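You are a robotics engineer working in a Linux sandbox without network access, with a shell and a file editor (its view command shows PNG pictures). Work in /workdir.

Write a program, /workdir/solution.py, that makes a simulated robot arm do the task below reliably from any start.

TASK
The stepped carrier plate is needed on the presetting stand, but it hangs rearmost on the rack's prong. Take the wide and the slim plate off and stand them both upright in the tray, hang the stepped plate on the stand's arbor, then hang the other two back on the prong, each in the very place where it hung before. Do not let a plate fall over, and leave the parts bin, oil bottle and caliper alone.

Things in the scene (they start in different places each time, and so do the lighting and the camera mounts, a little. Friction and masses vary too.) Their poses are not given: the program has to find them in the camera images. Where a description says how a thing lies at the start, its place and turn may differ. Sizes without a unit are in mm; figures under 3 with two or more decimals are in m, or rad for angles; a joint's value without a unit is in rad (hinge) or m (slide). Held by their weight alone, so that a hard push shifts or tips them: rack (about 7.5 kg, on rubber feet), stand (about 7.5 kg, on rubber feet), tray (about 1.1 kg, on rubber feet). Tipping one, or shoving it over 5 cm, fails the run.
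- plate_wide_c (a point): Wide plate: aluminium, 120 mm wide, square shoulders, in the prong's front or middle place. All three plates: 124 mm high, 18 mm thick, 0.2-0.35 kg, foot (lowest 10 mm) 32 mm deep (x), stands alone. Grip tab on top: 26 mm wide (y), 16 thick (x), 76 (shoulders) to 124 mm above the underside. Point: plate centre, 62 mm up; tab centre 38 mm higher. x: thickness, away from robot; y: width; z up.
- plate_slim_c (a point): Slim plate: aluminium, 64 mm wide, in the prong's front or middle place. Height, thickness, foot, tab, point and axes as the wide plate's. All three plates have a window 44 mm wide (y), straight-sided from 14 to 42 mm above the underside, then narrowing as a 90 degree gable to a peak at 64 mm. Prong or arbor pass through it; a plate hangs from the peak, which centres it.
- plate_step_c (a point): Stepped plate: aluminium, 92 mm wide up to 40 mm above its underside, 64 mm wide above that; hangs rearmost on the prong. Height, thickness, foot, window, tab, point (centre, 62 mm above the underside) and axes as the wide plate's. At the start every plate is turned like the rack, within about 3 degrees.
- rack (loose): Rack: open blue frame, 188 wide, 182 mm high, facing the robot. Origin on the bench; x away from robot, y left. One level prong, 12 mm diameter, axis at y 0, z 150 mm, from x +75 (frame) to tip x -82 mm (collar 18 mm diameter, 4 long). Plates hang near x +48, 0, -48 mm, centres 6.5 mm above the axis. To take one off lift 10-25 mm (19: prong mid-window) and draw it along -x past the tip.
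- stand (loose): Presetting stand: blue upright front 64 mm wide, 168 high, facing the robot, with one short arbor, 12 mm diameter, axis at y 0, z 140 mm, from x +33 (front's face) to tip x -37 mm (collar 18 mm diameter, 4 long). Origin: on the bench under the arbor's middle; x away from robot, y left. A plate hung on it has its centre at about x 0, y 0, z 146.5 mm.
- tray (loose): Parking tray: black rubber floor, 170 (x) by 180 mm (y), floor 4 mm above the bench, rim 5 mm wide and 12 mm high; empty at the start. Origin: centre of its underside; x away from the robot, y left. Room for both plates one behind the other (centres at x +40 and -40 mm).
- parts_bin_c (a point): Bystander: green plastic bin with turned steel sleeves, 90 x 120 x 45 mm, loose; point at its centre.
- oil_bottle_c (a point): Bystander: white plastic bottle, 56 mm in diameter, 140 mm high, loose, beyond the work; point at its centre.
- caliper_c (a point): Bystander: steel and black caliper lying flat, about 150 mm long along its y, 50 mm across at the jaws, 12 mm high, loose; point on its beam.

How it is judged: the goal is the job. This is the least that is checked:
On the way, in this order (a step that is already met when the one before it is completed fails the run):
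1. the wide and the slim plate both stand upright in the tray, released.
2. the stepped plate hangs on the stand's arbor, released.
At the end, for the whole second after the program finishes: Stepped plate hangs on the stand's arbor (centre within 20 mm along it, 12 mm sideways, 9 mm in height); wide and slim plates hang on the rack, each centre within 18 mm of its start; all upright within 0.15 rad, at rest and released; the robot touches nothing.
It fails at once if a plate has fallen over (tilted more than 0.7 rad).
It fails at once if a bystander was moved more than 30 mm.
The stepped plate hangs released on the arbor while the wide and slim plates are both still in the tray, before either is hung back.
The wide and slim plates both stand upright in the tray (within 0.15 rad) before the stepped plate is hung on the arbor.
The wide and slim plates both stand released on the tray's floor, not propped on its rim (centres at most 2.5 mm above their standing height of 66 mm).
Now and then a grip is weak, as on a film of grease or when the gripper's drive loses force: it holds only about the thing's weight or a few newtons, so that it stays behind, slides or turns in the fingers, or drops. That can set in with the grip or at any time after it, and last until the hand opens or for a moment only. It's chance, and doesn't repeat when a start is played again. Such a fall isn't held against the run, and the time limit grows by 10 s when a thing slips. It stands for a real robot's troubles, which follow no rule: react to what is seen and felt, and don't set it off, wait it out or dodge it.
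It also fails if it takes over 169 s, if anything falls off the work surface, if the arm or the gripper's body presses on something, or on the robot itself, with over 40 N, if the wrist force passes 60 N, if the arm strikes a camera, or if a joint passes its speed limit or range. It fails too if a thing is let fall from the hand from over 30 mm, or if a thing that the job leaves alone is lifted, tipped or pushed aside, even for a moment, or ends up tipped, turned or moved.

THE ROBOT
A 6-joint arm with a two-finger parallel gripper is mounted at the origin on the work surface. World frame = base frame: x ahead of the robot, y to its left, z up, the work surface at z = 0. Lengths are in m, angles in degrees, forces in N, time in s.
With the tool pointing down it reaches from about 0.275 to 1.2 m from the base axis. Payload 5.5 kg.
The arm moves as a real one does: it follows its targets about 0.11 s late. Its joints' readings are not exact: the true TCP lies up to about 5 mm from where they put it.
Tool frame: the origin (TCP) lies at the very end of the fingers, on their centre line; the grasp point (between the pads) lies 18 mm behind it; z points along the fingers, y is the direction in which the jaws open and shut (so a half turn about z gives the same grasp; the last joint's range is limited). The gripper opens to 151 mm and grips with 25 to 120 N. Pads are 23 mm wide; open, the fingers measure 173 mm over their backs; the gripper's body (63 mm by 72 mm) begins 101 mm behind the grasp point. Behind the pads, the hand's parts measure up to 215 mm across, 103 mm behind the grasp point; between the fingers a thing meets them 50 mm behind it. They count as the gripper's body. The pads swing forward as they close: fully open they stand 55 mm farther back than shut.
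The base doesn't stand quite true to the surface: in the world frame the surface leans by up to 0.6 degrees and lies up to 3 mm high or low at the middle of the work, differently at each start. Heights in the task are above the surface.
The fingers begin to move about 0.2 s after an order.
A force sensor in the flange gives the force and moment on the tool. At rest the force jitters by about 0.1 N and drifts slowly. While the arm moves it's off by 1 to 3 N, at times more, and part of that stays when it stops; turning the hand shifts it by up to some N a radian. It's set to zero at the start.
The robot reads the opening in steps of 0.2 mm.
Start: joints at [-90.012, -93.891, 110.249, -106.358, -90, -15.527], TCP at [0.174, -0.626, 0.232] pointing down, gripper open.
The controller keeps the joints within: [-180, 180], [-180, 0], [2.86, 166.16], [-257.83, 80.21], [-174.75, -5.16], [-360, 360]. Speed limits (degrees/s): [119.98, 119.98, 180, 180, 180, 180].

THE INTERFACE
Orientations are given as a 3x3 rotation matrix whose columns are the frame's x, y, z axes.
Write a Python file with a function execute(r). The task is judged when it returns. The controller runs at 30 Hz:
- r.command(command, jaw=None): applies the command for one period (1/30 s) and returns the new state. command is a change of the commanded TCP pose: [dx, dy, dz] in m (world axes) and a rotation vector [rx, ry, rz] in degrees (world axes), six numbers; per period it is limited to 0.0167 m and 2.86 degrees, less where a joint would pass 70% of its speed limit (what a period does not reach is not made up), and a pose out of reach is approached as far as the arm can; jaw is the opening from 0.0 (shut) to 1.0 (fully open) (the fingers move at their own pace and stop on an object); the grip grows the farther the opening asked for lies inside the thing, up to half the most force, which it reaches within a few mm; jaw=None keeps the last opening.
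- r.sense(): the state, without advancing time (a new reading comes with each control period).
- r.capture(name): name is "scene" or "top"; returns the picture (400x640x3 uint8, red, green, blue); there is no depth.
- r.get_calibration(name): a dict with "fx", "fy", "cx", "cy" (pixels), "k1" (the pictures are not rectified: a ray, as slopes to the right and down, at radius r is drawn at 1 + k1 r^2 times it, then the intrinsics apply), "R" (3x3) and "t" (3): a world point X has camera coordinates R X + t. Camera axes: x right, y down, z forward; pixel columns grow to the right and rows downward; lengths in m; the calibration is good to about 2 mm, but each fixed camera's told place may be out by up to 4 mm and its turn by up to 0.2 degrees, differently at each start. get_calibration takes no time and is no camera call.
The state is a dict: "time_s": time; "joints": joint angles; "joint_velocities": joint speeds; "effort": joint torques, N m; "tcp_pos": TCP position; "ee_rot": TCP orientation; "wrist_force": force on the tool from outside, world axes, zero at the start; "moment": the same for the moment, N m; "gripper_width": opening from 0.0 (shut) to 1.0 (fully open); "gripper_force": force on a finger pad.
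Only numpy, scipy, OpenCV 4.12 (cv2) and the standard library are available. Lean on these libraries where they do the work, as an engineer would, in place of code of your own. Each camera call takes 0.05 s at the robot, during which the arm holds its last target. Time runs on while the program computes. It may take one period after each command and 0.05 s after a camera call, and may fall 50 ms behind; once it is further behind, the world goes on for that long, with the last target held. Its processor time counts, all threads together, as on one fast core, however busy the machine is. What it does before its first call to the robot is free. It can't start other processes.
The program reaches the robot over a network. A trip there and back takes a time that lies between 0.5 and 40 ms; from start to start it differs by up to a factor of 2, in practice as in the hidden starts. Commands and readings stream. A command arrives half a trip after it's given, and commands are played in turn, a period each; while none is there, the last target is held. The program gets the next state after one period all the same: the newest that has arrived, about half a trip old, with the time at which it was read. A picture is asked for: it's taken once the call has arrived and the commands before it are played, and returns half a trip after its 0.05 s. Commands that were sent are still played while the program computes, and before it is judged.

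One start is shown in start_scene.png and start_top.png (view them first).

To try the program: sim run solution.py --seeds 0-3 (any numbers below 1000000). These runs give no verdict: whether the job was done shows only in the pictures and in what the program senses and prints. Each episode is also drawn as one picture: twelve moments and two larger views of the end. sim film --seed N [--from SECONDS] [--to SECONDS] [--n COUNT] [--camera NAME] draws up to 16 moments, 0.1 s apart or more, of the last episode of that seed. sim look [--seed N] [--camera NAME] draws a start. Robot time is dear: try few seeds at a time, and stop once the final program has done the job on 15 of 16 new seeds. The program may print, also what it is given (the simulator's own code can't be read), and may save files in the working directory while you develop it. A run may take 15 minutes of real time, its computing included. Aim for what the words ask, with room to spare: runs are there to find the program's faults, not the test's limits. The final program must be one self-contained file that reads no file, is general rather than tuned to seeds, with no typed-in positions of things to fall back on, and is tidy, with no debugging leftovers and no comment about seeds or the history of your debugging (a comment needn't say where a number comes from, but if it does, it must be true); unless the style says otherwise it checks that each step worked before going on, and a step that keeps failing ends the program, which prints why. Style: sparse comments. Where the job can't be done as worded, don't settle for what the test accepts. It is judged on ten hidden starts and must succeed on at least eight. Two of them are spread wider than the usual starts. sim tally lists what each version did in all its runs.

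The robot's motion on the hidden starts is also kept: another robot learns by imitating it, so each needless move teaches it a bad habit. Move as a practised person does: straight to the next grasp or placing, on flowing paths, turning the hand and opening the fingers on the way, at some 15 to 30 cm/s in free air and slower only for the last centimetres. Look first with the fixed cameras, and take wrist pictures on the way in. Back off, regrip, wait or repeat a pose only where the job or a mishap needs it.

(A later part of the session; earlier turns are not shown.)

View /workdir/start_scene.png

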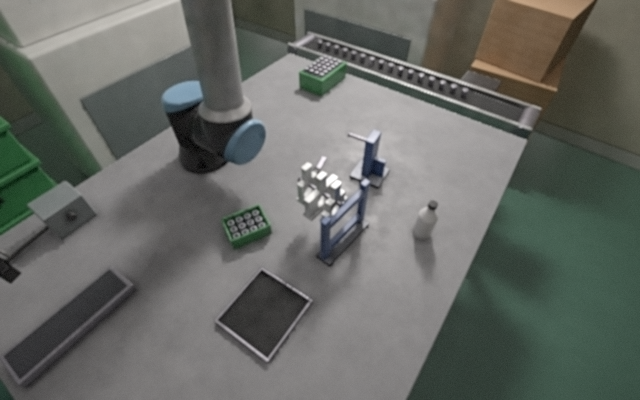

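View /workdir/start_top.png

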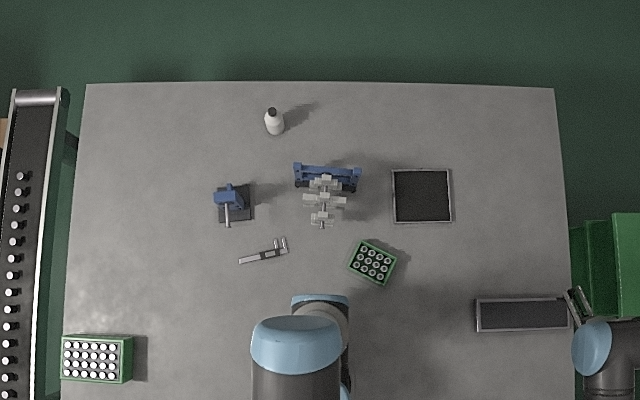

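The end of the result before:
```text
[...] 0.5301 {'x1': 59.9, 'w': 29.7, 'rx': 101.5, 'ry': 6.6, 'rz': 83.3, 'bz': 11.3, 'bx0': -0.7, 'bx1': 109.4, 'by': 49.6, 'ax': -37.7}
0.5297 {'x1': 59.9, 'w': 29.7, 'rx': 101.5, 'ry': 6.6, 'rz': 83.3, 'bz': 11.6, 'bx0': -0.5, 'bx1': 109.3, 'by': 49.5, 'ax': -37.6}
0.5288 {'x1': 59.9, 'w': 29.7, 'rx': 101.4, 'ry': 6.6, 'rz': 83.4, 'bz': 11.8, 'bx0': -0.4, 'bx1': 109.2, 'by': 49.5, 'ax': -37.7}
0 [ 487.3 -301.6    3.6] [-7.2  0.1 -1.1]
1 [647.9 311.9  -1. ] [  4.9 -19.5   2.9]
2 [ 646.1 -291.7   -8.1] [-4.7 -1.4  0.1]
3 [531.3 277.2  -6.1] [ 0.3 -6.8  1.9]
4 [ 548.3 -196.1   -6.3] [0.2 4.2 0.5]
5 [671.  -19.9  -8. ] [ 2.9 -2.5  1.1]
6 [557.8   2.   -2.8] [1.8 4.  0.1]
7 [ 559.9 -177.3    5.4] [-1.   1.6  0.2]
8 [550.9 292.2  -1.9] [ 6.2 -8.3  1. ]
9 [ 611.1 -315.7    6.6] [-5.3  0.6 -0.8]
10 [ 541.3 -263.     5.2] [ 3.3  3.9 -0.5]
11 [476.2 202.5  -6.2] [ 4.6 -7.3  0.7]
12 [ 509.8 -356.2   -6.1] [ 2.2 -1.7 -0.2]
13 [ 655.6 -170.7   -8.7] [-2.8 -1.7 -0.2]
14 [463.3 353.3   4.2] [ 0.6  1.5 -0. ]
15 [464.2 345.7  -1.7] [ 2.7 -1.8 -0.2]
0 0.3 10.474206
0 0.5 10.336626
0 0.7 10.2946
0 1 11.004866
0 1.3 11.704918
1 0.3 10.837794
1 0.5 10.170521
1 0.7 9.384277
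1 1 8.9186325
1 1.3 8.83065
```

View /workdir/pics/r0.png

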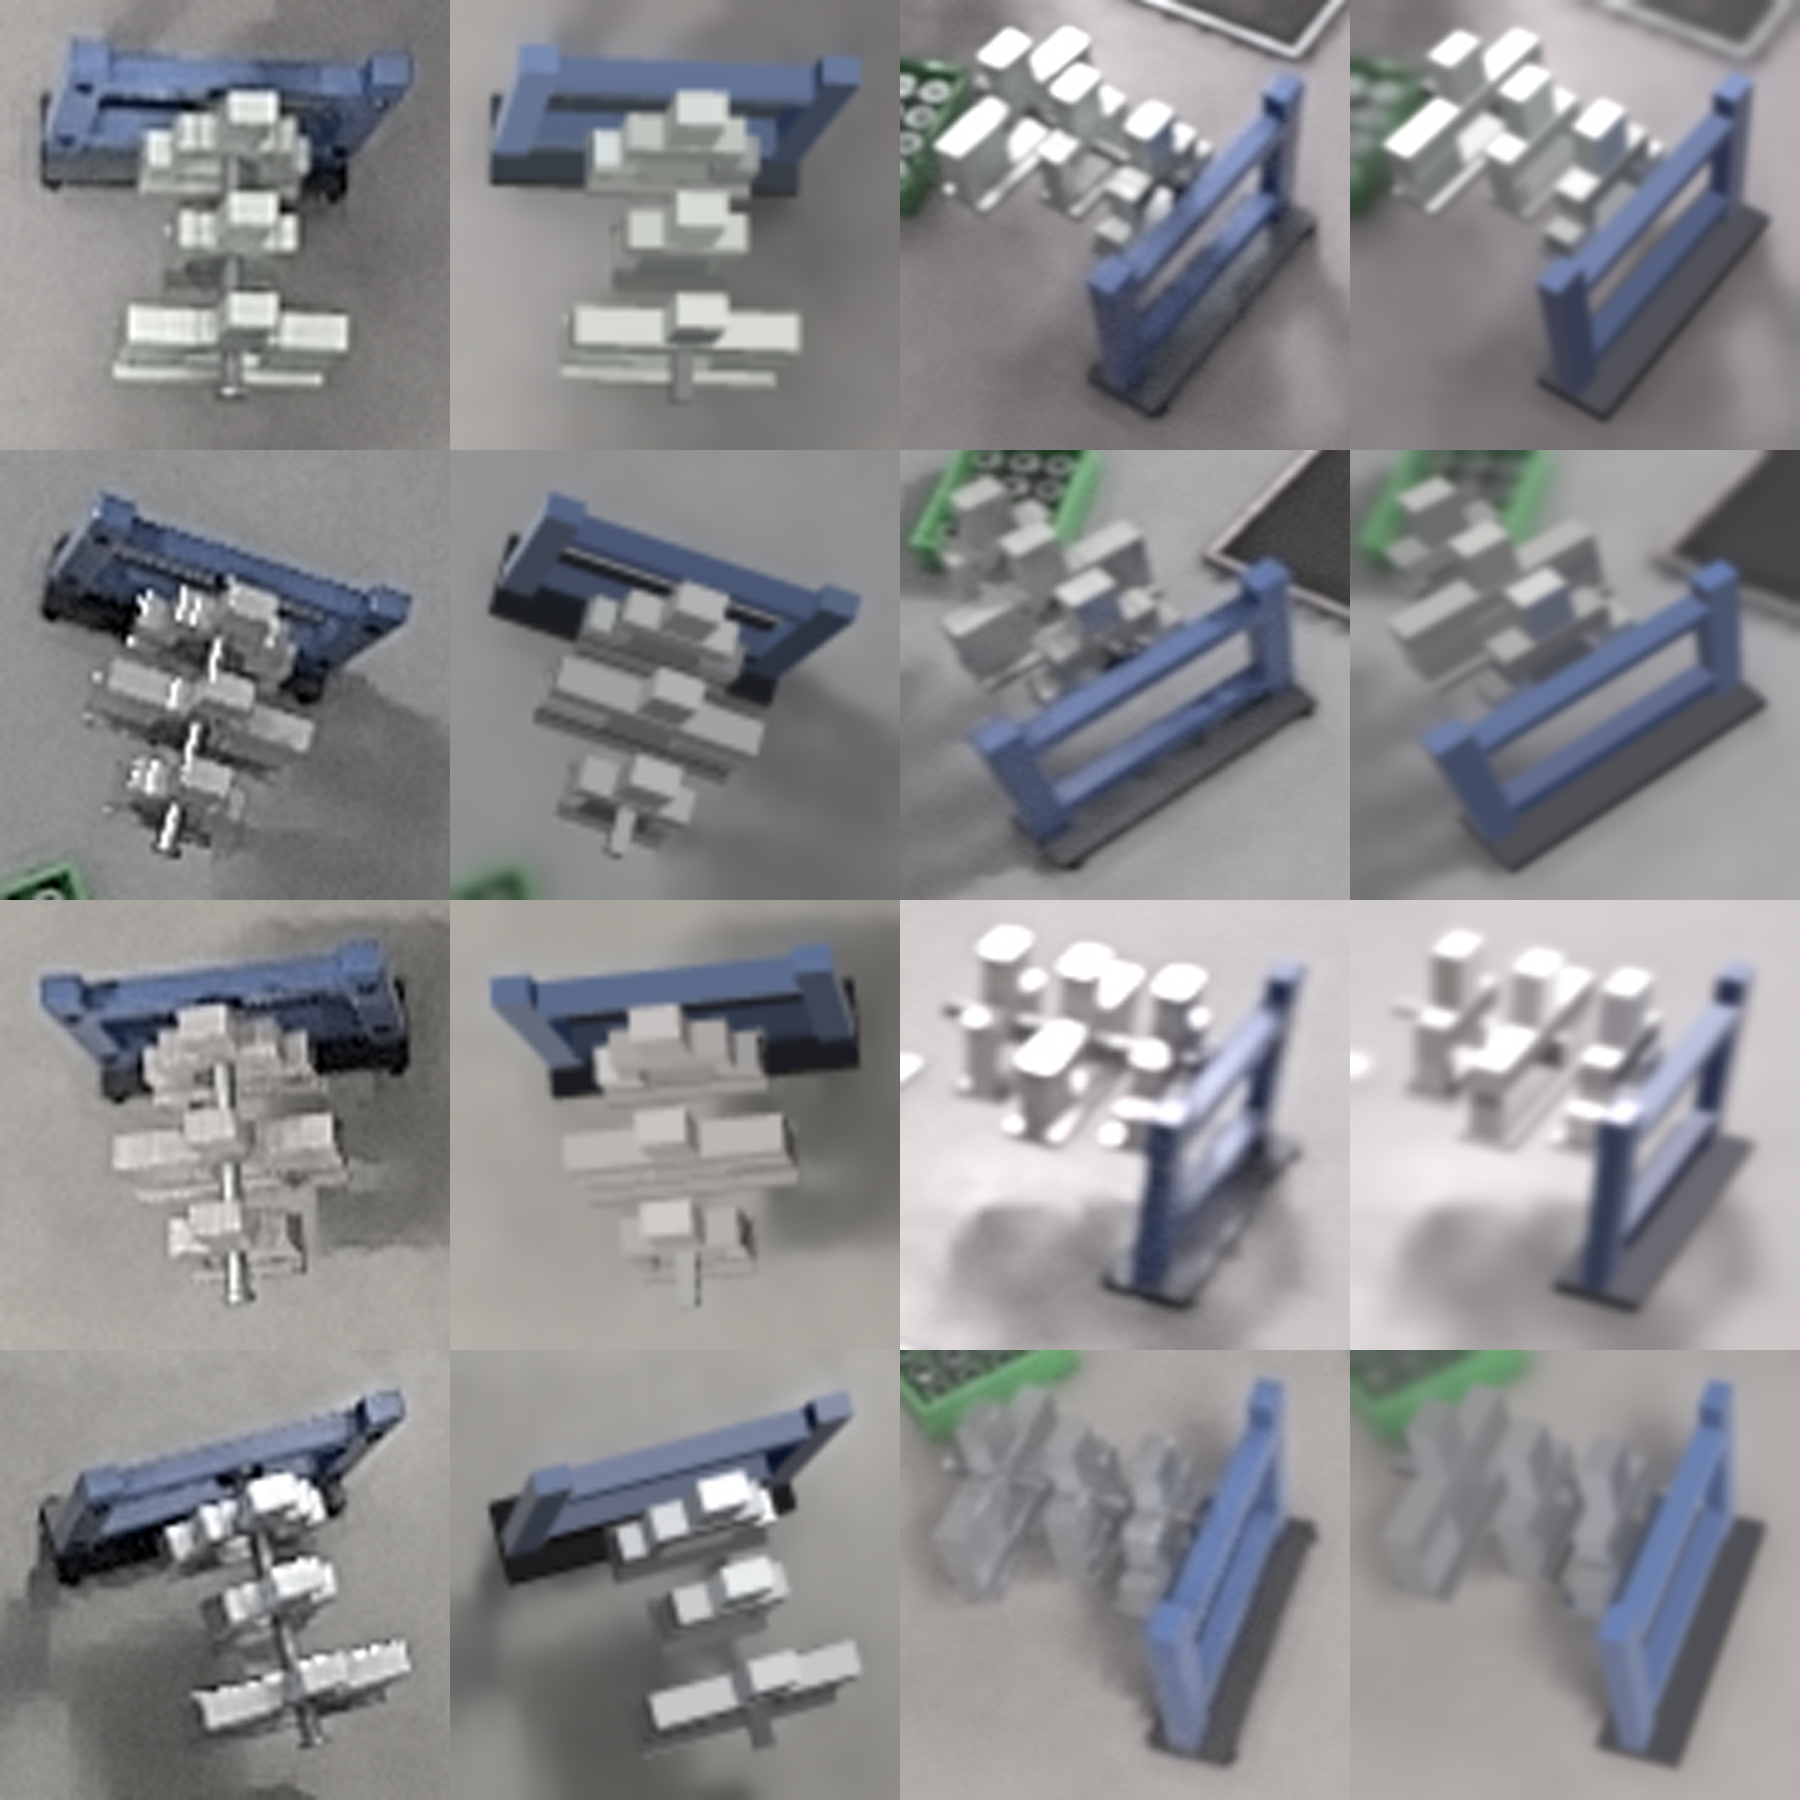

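```bash
cd /workdir; cat > p1.py <<'E'
"""Move the stepped plate from the rack to the stand, parking the other two in the tray."""
from graphlib import TopologicalSorter

import cv2
import numpy as np
from scipy.ndimage import gaussian_filter1d
from scipy.optimize import least_squares
from scipy.spatial.transform import Rotation

cv2.setNumThreads(1)


class Failure(Exception):
    pass


# ---------------------------------------------------------------- shapes
# A shape is a set of boxes (x, y and z ranges); a pose is (x, y, z, yaw).

def boxes(*rows):
    return np.array(rows, float).reshape(-1, 3, 2) / 1000


def moved(shape, x=0.0, y=0.0, z=0.0):
    return shape + np.array([x, y, z])[:, None]


def plate_shape(low, high):
    a, b = low / 2, high / 2
    return boxes((-16, 16, -a, a, 0, 10), (-9, 9, -a, a, 10, 14),
                 (-9, 9, -a, -22, 14, 40), (-9, 9, 22, a, 14, 40),
                 (-9, 9, -b, -22, 40, 53), (-9, 9, 22, b, 40, 53),
                 (-9, 9, -b, b, 53, 76), (-8, 8, -13, 13, 76, 124))


PLATES = {"wide": plate_shape(120, 120), "slim": plate_shape(64, 64), "stepped": plate_shape(92, 64)}
RACK_BLUE = boxes((77, 92, -93, -73, 12, 182), (77, 92, 73, 93, 12, 182),
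                  (76, 92, -73, 73, 144, 159), (76, 92, -73, 73, 35, 53))
RACK = np.vstack([RACK_BLUE, boxes((62, 112, -95, 95, 1, 12))])
STAND_BLUE = boxes((33, 60, -30, 30, 12, 168), (60, 101, -6.5, 6.5, 12, 84))
STAND = np.vstack([STAND_BLUE, boxes((0, 109, -50, 50, 1, 12), (-37, 33, -5, 5, 135, 145))])
TRAY = boxes((-85, 85, -90, 90, 0, 4), (-90, -85, -95, 95, 0, 12), (85, 90, -95, 95, 0, 12),
             (-85, 85, -95, -90, 0, 12), (-85, 85, 90, 95, 0, 12))
RACK_PLACES = (-0.048, 0.0, 0.048)
RACK_HANG, STAND_HANG, TRAY_FLOOR = 0.0945, 0.0845, 0.004  # heights of a plate's underside
RACK_TIP, STAND_TIP = -0.082, -0.037


def rot_z(yaw):
    c, s = np.cos(yaw), np.sin(yaw)
    return np.array([[c, -s, 0], [s, c, 0], [0, 0, 1]])


def to_world(pose, points):
    return np.asarray(points) @ rot_z(pose[3]).T + pose[:3]


def to_local(pose, points):
    return (np.asarray(points) - pose[:3]) @ rot_z(pose[3])


def offset(pose, x=0.0, y=0.0, z=0.0):
    return np.r_[to_world(pose, (x, y, z)), pose[3]]


def spread(poses, points):
    """The points as placed by each of many poses."""
    c, s = np.cos(poses[:, 3:]), np.sin(poses[:, 3:])
    x, y, z = points.T
    return np.stack([c * x - s * y, s * x + c * y, z + 0 * c], -1) + poses[:, None, :3]


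def grid(*axes):
    return np.stack(np.meshgrid(*axes), -1).reshape(-1, len(axes))


def fill(shape, step):
    def ticks(lo, hi):
        n = max(1, round((hi - lo) / step))
        return lo + (np.arange(n) + 0.5) / n * (hi - lo)
    return np.vstack([grid(*[ticks(*span) for span in box]) for box in shape])


def ring(x0, x1, half_y, z):
    t = np.linspace(0.08, 0.92, 7)
    return np.vstack([grid((x0, x1), half_y * (2 * t - 1), [z]), grid(x0 + (x1 - x0) * t, (-half_y, half_y), [z])])


def loaded_rack(names, places):
    hung = [moved(PLATES[n], x, 0, RACK_HANG) for n, x in zip(names, places)]
    tip = boxes((-82, 1000 * places[0] - 9, -5, 5, 147.5, 156))
    return np.vstack([RACK, tip] + hung)


# ---------------------------------------------------------------- vision

class View:
    BLUR = {"top": 0.55, "scene": 1.0}

    def __init__(self, r, name):
        cal = r.get_calibration(name)
        self.R, self.t, self.k1 = np.array(cal["R"]), np.array(cal["t"]), cal["k1"]
        self.focal, self.centre = np.array([cal["fx"], cal["fy"]]), np.array([cal["cx"], cal["cy"]])
        self.eye = -self.R.T @ self.t
        self.blur = self.BLUR[name]
        self.image = np.float32(r.capture(name))

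    def project(self, points):
        q = points @ self.R.T + self.t
        p = q[..., :2] / q[..., 2:]
        return p * (1 + self.k1 * (p[..., :1] ** 2 + p[..., 1:] ** 2)) * self.focal + self.centre

    def sample(self, picture, points):
        return cv2.remap(picture, np.float32(self.project(points)), None, cv2.INTER_LINEAR,
                         borderMode=cv2.BORDER_REPLICATE)

    def maps(self):
        smooth = cv2.GaussianBlur(self.image, (0, 0), 0.8)
        red, green, blue = cv2.split(smooth / np.median(smooth[100:300:4, 160:480:4], (0, 1)))
        blueness = np.clip((blue - (red + green) / 2) / (blue + 0.2) / 0.3 - 0.15, 0, 1)
        return blueness, np.log(np.clip((red + green + blue) / 3, 0.35, 1.1))


def visible_faces(shape, eye):
    """Corners of the faces turned to the eye, as indices into the shape, hindmost first."""
    lo, hi = shape[:, :, 0], shape[:, :, 1]
    below = hi[:, None] <= lo[None] + 1e-6
    above = below.transpose(1, 0, 2)
    hides = (below & (eye < hi)[:, None]) | (above & (eye > lo)[:, None])
    hides = (hides == (below | above)).all(2) & hides.any(2)
    order = TopologicalSorter({i: np.flatnonzero(row) for i, row in enumerate(hides)}).static_order()
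    square = np.array([[0, 0, 0], [0, 1, 0], [0, 1, 1], [0, 0, 1]])
    return np.array([6 * i + np.arange(0, 6, 2) + np.roll(square + [side, 0, 0], axis, 1)
                     for i in order for axis in range(3) for side in (0, 1)
                     if (eye[axis] - shape[i, axis, side]) * (side - 0.5) > 0])


class Drawing:
    """A shape drawn over a picture's background, each face in the colour that fits the picture best."""
    FINE = 4

    def __init__(self, view, shape, pose):
        self.view = view
        self.faces = visible_faces(shape, to_local(pose, view.eye))
        uv = self.corners(shape, pose).reshape(-1, 2)
        limit = np.array(view.image.shape[1::-1])
        self.origin = np.clip(uv.min(0) - 6, 0, limit - 8).astype(int)
        end = np.clip(uv.max(0) + 8, self.origin + 8, limit).astype(int)
        self.size = w, h = tuple(end - self.origin)
        self.patch = view.image[self.origin[1]:end[1], self.origin[0]:end[0]]

        n, fine = len(self.faces) + 1, self.FINE
        pixel = np.arange(h * fine)[:, None] // fine * w + np.arange(w * fine) // fine
        cover = np.bincount((pixel * n + self.labels(shape, pose)).ravel(), minlength=h * w * n)
        cover = self.blurred(np.float32(cover.reshape(h, w, n)) / fine ** 2)
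        free = np.float32(cover[..., :1] > 0.97)
        known = np.dstack([self.patch * free, free])
        near = cv2.GaussianBlur(known, (0, 0), 1.5) + 0.02 * cv2.blur(known, (31, 31))
        self.background = near[..., :3] / (near[..., 3:] + 1e-9)
        self.mask = cv2.dilate(np.uint8(cover[..., 0] < 0.9), np.ones((3, 3))) > 0
        a = cover[self.mask][:, 1:]
        b = (self.patch - cover[..., :1] * self.background)[self.mask]
        colours = np.linalg.solve(a.T @ a + 0.2 * np.eye(n - 1), a.T @ b + 0.2 * self.patch.mean((0, 1)))
        self.palette = np.zeros((256, 1, 4), np.uint8)
        self.palette[0, 0, 3] = 255
        self.palette[1:n, 0, :3] = np.clip(colours, 0, 255)

    def blurred(self, picture):
        return cv2.GaussianBlur(picture, (5, 5), self.view.blur)

    def corners(self, shape, pose):
        return self.view.project(to_world(pose, shape.ravel()[self.faces]))

    def labels(self, shape, pose):
        labels = np.zeros((self.size[1] * self.FINE, self.size[0] * self.FINE), np.uint8)
        quads = (self.corners(shape, pose) - self.origin + 0.5) * self.FINE - 0.5
        for label, quad in enumerate(np.int32(np.round(quads * 16)), 1):
            cv2.fillConvexPoly(labels, quad, label, shift=4)
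        return labels

    def difference(self, shape, pose):
        drawn = cv2.LUT(cv2.merge([self.labels(shape, pose)] * 4), self.palette)
        drawn = self.blurred(np.float32(cv2.resize(drawn, self.size, interpolation=cv2.INTER_AREA)))
        return drawn[..., :3] + drawn[..., 3:] / 255 * self.background - self.patch


def misfit(view, shape, pose):
    """Robust cost of the drawing for each pixel of the picture, NaN away from the shape."""
    d = Drawing(view, shape, pose)
    cost = np.full(view.image.shape[:2], np.nan, np.float32)
    (u, v), (w, h) = d.origin, d.size
    cost[v:v + h, u:u + w][d.mask] = np.log1p((d.difference(shape, pose)[d.mask] ** 2).mean(1) / 144)
    return cost


def fit(view, model, x, steps, rounds=8):
    """Gauss-Newton fit of model(x) -> (shape, pose); the colours are refitted every round."""
    x, steps = np.array(x, float), np.array(steps)
    for _ in range(rounds):
        d = Drawing(view, *model(x))
        res = d.difference(*model(x))[d.mask]
        jac = np.stack([(d.difference(*model(x + s)) - d.difference(*model(x - s)))[d.mask].ravel() / 2
                        for s in np.diag(steps)])
        weighted = jac * np.repeat(1 / (1 + (res ** 2).mean(1) / 144), 3)
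        change = -1.5 * np.linalg.solve(weighted @ jac.T + 50 * np.eye(len(x)), weighted @ res.ravel())
        x += np.clip(change, -3, 3) * steps
        if np.abs(change).max() < 0.2:
            break
    return x


def best_pose(poses, pivot, terms):
    """The best of the poses, given at x = pivot; a term is (view, picture, points, weight)."""
    poses = np.c_[spread(poses, np.array([[-pivot, 0, 0]]))[:, 0], poses[:, 3]]
    score = sum(w * view.sample(picture, spread(poses, points)).mean(1) for view, picture, points, w in terms)
    return poses[score.argmax()], score.max()


def around(pose, pivot, reach, turn):
    t = np.linspace(-1, 1, 9)
    return offset(pose, pivot) + grid(t * reach, t * reach, [0], np.linspace(-1, 1, 13) * np.radians(turn))


def detect(top, side):
    """Rough poses of rack, stand and tray from blueness and darkness."""
    (blue, shade), (side_blue, _) = top.maps(), side.maps()
    area = grid(np.arange(0.3, 0.95, 0.01), np.arange(-0.62, 0.62, 0.01), [0], [0])
    spots = area[top.sample(blue, area[:, None, :3] + [0, 0, 0.15])[:, 0] > 0.3]
    found = {}
    for name, shape, pivot, base in (("rack", RACK_BLUE, 0.085, None), ("stand", STAND_BLUE, 0.046, STAND[2])):
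        if not len(spots):
            raise Failure(f"cannot see the {name}")
        points = fill(shape, 0.018)
        terms = [(top, blue, points, 1), (side, side_blue, points, 0.5)]
        turned = np.vstack([spots + [0, 0, 0, a] for a in np.radians(np.arange(-40, 41, 5))])
        pose, score = best_pose(turned, pivot, terms)
        if score < 0.4:
            raise Failure(f"cannot see the {name}")
        if base is not None:
            (x0, x1), (_, y), (_, z) = base
            terms += [(top, shade, ring(x0 + 0.005, x1 - 0.005, y - 0.005, z), -2),
                      (top, shade, ring(x0 - 0.005, x1 + 0.005, y + 0.005, z), 2)]
            pose, _ = best_pose(around(pose * [1, 1, 1, 1], pivot, 0.016, 36), pivot, terms)
        found[name], _ = best_pose(around(pose, pivot, 0.008, 8), pivot, terms)
        spots = spots[np.linalg.norm(spots[:, :2] - offset(pose, pivot)[:2], axis=1) > 0.12]

    floor = (top, shade, fill(TRAY[:1] * 0.85, 0.03), -1)
    pose, _ = best_pose(area, 0, [floor, (top, shade, ring(-0.11, 0.11, 0.115, 0), 1)])
    terms = [(top, shade, ring(-0.078, 0.078, 0.083, 0.004), -1), (top, shade, ring(-0.09, 0.09, 0.095, 0.012), 1)]
    pose, _ = best_pose(around(pose, 0, 0.02, 36), 0, terms)
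    found["tray"], score = best_pose(around(pose, 0, 0.006, 6), 0, terms)
    if score < 0.25:
        raise Failure("cannot see the tray")
    return found


def reconcile(views, sightings, anchors):
    """Poses that best agree with both cameras, allowing for their errors and the bench's lean."""
    names = list(anchors)
    start = np.array([sightings[0][n] for n in names])
    middle = start[:, :2].mean(0)
    sigma = np.r_[np.tile([0.002] * 3 + [0.0015] * 3, 2), 0.002, 0.005, 0.005]

    def unpack(x):
        errors = x[:15] * sigma
        poses = start.copy()
        poses[:, :2] += x[15:].reshape(-1, 2) / 1000
        poses[:, 2] = errors[12] + (poses[:, :2] - middle) @ errors[13:]
        return errors[:12].reshape(2, 2, 3), poses

    def residuals(x):
        errors, poses = unpack(x)
        points = np.array([to_world(p, anchors[n]) for p, n in zip(poses, names)])
        out = [x[:15]]
        for view, seen, (shift, turn) in zip(views, sightings, errors):
            told = points + shift + np.cross(turn, points - view.eye)
            miss = view.project(told) - view.project(np.array([to_world(seen[n], anchors[n]) for n in names]))
            out.append(np.arcsinh(miss.ravel() / 0.4))
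        return np.concatenate(out)

    return dict(zip(names, unpack(least_squares(residuals, np.zeros(15 + 2 * len(names))).x)[1]))


def survey(top, side):
    """Poses of the fixtures, and the plates' names and places on the prong from the front."""
    rough = detect(top, side)

    def refine(view, shape, pose, turn=True):
        if not turn:
            x = fit(view, lambda x: (shape, np.r_[x, 0, pose[3]]), pose[:2], (0.001, 0.001))
            return np.r_[x, 0, pose[3]]
        x = fit(view, lambda x: (shape, np.insert(x, 2, 0)), pose[[0, 1, 3]], (0.001, 0.001, 0.01))
        return np.insert(x, 2, 0)

    orders = (("wide", "slim", "stepped"), ("slim", "wide", "stepped"))
    rack = refine(top, loaded_rack(("wide", "wide", "stepped"), RACK_PLACES), rough["rack"])
    names = min(orders, key=lambda n: np.nanmean(misfit(top, loaded_rack(n, RACK_PLACES), rack)))
    places = fit(top, lambda x: (loaded_rack(names, x), rack), RACK_PLACES, [0.001] * 3, rounds=3)
    places = RACK_PLACES + np.clip(places - RACK_PLACES, -0.006, 0.006)

    shapes = {"rack": loaded_rack(names, places), "stand": STAND, "tray": TRAY}
    above = {"rack": refine(top, shapes["rack"], rack),
             "stand": refine(top, STAND, rough["stand"]), "tray": refine(top, TRAY, rough["tray"])}
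    aside = {n: refine(side, shapes[n], above[n], turn=False) for n in shapes}
    anchors = {"rack": (0.04, 0, 0.13), "stand": (0.045, 0, 0.08), "tray": (0, 0, 0.008)}
    global DBG; DBG = rough, above, aside, shapes
    return reconcile((top, side), (above, aside), anchors), names, places
E
cat > t4.py <<'E'
import p1 as S,pickle,numpy as np,time,sys,cv2,glob
np.set_printoptions(suppress=True,linewidth=200,precision=1)
class R:
    def __init__(s,f): s.d=pickle.load(open(f,'rb'))
    def get_calibration(s,n): return s.d['cal_'+n]
    def capture(s,n): return s.d[n][0]
U=np.array([1000,1000,1000,57.3])
WF={1,5,8,10,11,13,14}
if __name__=='__main__':
  for k,f in enumerate(sorted(glob.glob('data/g*.pkl'))):
    r=R(f); vs=S.View(r,'top'),S.View(r,'scene'); t=time.process_time()
    P,n,pl=S.survey(*vs); t=time.process_time()-t
    ro,ab,sd,sh=S.DBG
    print(k,'%.2fs'%t,n[0],(n[0]=='wide')==(k in WF),pl*1000,[round(float(np.nanmean(S.misfit(vs[0],S.loaded_rack(o,pl),ab['rack']))),3) for o in (n,(n[1],n[0],n[2]))])
    for q in P: print('   ',q,P[q]*U,'rough',(ro[q]-ab[q])*U,'side',((sd[q]-ab[q])*U)[:2],'fin',((P[q]-ab[q])*U)[:2])
E
OMP_NUM_THREADS=1 python3 t4.py
```

```text
0 1.39s wide False [-48.1   0.8  48.3] [0.997, 1.037]
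    rack [550.5 399.6   1.4 -13.7] rough [ 2.2  7.6  0.  -2.6] side [-7.9  2.9] fin [-3.8 -0.7]
    stand [ 483.8 -302.     0.7    3.6] rough [-1.3  1.2  0.   1.4] side [-7.2 -0.7] fin [-3.7 -0.8]
    tray [ 616.7 -108.8    0.9   -8.9] rough [-1.3  3.7  0.  -0.1] side [-3.9  4.5] fin [-2.6  1.8]
1 0.81s wide True [-48.9   0.6  50.3] [0.712, 0.803]
    rack [ 556.9 -213.7   -1.7   -2.8] rough [ 2.1 -4.2  0.   1.5] side [ 4.1 -8. ] fin [ 2.  -3.9]
    stand [650.  308.2  -1.4  -1.4] rough [-0.3 -0.4  0.   0. ] side [  4.4 -13.2] fin [ 1.8 -3.3]
    tray [492.9  95.1  -1.4   0.9] rough [-0.7  0.7  0.   0.1] side [ 0.2 -3.8] fin [ 0.7 -2.7]
2 0.62s slim True [-49.9  -0.3  49.4] [0.615, 0.706]
    rack [527.7   0.9   0.5 -19.5] rough [ 0.7 -0.4  0.   0.8] side [-5.4 -0.3] fin [-3.  -0.7]
    stand [ 643.2 -292.8    0.7   -8.1] rough [-1.8 -0.6  0.   1.1] side [-4.6 -1.2] fin [-2.9 -0.9]
    tray [462.4 171.4   0.4  -5.6] rough [ 3.1 -3.9  0.  -0.4] side [-0.5  0.6] fin [-1.  -0.5]
3 0.67s slim True [-48.   -0.1  48.1] [0.706, 0.72]
    rack [ 518.4 -283.8    0.2  -16.5] rough [ 1.9 -3.9  0.   1.5] side [0.7 0.4] fin [0.4 0.3]
    stand [530.5 276.7  -0.5  -8.3] rough [-3.2 -2.5  0.   1. ] side [ 2.2 -0.4] fin [1.  0.4]
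    tray [597.8 -68.1  -0.1   0.3] rough [-2.5 -2.9  0.  -0.3] side [0.5 0.7] fin [0.3 0.4]
4 0.67s wide False [-47.2  -0.3  48.2] [0.728, 0.748]
    rack [523.9 100.7   0.6  21.4] rough [ 0.1  0.6  0.  -0.1] side [-2.4  6. ] fin [-0.7  2.3]
    stand [ 548.7 -193.4    0.5   -6.2] rough [-0.1  0.   0.   0.9] side [0.3 4.1] fin [0.4 2.3]
    tray [542.7 359.4   0.7  -0.5] rough [ 1.1 -2.   0.   0.5] side [-3.1  2.1] fin [-1.3  1. ]
5 0.66s wide True [-48.7  -0.6  49.8] [0.875, 0.914]
    rack [544.2 304.1   0.1 -15.9] rough [ 1.4 -0.3  0.  -0.4] side [-2.1 -0.8] fin [-0.8 -0.1]
    stand [672.9 -20.7  -0.5  -8. ] rough [-3.2  0.4  0.   0.4] side [ 2.1 -1.9] fin [ 1.3 -0.4]
    tray [ 423.4 -178.8   -0.1   -4.8] rough [ 2.1 -0.2  0.   0.8] side [0.8 1.6] fin [0.5 1.1]
6 0.83s wide False [-49.5   0.3  49.1] [0.641, 0.654]
    rack [496.  200.1   0.1  11.8] rough [ 1.2 -1.6  0.  -0.4] side [0.5 3.8] fin [0.5 1.2]
    stand [559.1   3.2   0.4  -2.9] rough [ 0.1 -0.1  0.   0.5] side [1.6 3.5] fin [1.1 1.2]
    tray [ 504.  -334.2    0.9    6.6] rough [-2.4  2.2  0.   0.4] side [-2.9  2.2] fin [-1.4  1. ]
7 0.77s slim True [-50.6   0.3  48.2] [0.933, 1.034]
    rack [644.3 181.8   0.7 -12. ] rough [-1.3  1.   0.  -1.7] side [-1.1  3.4] fin [-0.5  0.7]
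    stand [ 559.6 -176.6    0.3    5.5] rough [ 0.6 -2.   0.   3.5] side [-0.8  1.4] fin [-0.4  0.5]
    tray [492.   -1.6   0.3  -4.1] rough [-3.4  1.2  0.   0.1] side [ 0.6 -1.4] fin [ 0.1 -0.4]
8 0.88s wide True [-49.7   0.9  48.5] [0.778, 0.9]
    rack [554.8 -33.8  -0.9  -2.7] rough [ 0.7  0.6  0.  -1. ] side [ 5.4 -3.5] fin [ 2.4 -0.6]
    stand [553.2 292.   -2.   -1.9] rough [-1.   0.1  0.  -0.8] side [ 5.3 -5.3] fin [ 2.2 -0.1]
    tray [ 532.4 -256.3   -0.2   -5.1] rough [0.  0.  0.  0.1] side [-0.3  2.8] fin [0.9 0.2]
9 1.04s wide False [-48.   -2.1  49.1] [0.668, 0.685]
    rack [500.5 204.5   0.6   4.2] rough [ 1.2  3.4  0.  -4.2] side [-6.   0.9] fin [-3.2 -0. ]
    stand [ 608.7 -318.4    0.7    7.9] rough [-1.5 -0.1  0.   1.4] side [-5.3  1.3] fin [-3.4  0.9]
    tray [479.4 -88.7   0.6  -7.8] rough [2.7 5.2 0.  0.8] side [-0.2 -0. ] fin [0.6 0.1]
10 0.87s wide True [-47.6   0.7  48.7] [0.737, 0.794]
    rack [557.  282.8   0.8  -3.8] rough [ 0.7  2.2  0.  -1.2] side [-0.3  5. ] fin [0.3 1.5]
    stand [ 543.4 -260.7   -0.3    5. ] rough [-1.1  1.6  0.   1.3] side [3.2 3.4] fin [2. 2.]
    tray [538.2  50.1   0.3  -2.6] rough [-1.6  1.5  0.  -0.4] side [-1.4 -0.3] fin [0.1 0.1]
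11 0.74s wide True [-49.8   0.3  48.4] [0.685, 0.828]
    rack [647.7  47.7  -1.  -11.1] rough [ 0.1 -0.3  0.  -0.2] side [ 2.5 -4.7] fin [ 1.1 -1.3]
    stand [477.7 200.8  -1.5  -6.2] rough [ 0.1 -0.3  0.  -0.4] side [ 4.1 -5.2] fin [ 1.4 -0.8]
    tray [ 537.  -218.6   -0.2   -0.1] rough [-0.2 -0.2  0.   0.1] side [-2.1  3.2] fin [ 0.3 -0.3]
12 0.83s slim True [-48.6   0.1  47.2] [0.698, 0.778]
    rack [601.1 302.4  -0.2  13.7] rough [ 0.6  0.3  0.  -0.1] side [ 0.5 -3.6] fin [ 0.2 -1.2]
    stand [ 510.2 -357.3   -0.8   -5. ] rough [-3.4 -0.4  0.   2.3] side [ 1.5 -3.1] fin [ 0.8 -1.9]
    tray [675.6   7.9  -0.4   0.4] rough [-1.7 -3.1  0.   0.6] side [-1.7  3.8] fin [ 0.4 -0.2]
13 0.88s slim False [-47.9  -1.3  49.1] [0.969, 0.993]
    rack [503.4 318.7   0.1  13.1] rough [-2.6 -4.1  0.  -0.4] side [-4.3 -2.2] fin [-2.2 -0.8]
    stand [ 653.7 -171.9    0.2   -8.5] rough [-1.3 -1.   0.   1.5] side [-3.2 -1. ] fin [-1.9 -0.5]
    tray [655.7  27.3   0.2   8.1] rough [ 0.9  3.5  0.  -0.1] side [-2.4  2.9] fin [-1.4  1.8]
14 0.99s wide True [-48.6   1.4  48.3] [0.752, 0.829]
    rack [ 524.2 -241.5    0.1   15.9] rough [  2.  -10.2   0.    4.1] side [-0.2 -0.4] fin [ 0.1 -0.6]
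    stand [464.  353.4   0.2   4. ] rough [-3.3  1.6  0.  -2.7] side [0.6 1.5] fin [0.6 0.1]
    tray [630.3 116.7   0.2  -7.3] rough [-2.6  2.7  0.   0.3] side [2.  3.1] fin [1.2 0.9]
15 1.07s slim True [-48.3  -1.5  49.3] [0.908, 0.971]
    rack [ 546.3 -102.8   -0.6   -6.3] rough [ 0.1 -6.5  0.   0. ] side [ 2.2 -5.3] fin [ 0.8 -2.7]
    stand [465.1 345.5  -0.5  -1.9] rough [-3.8  1.8  0.  -2.8] side [ 2.5 -0.7] fin [ 1.2 -0.4]
    tray [ 494.7 -343.9   -0.6    5.6] rough [-3.   2.9  0.   0.4] side [ 0.6 -1.4] fin [ 0.2 -0.9]
```

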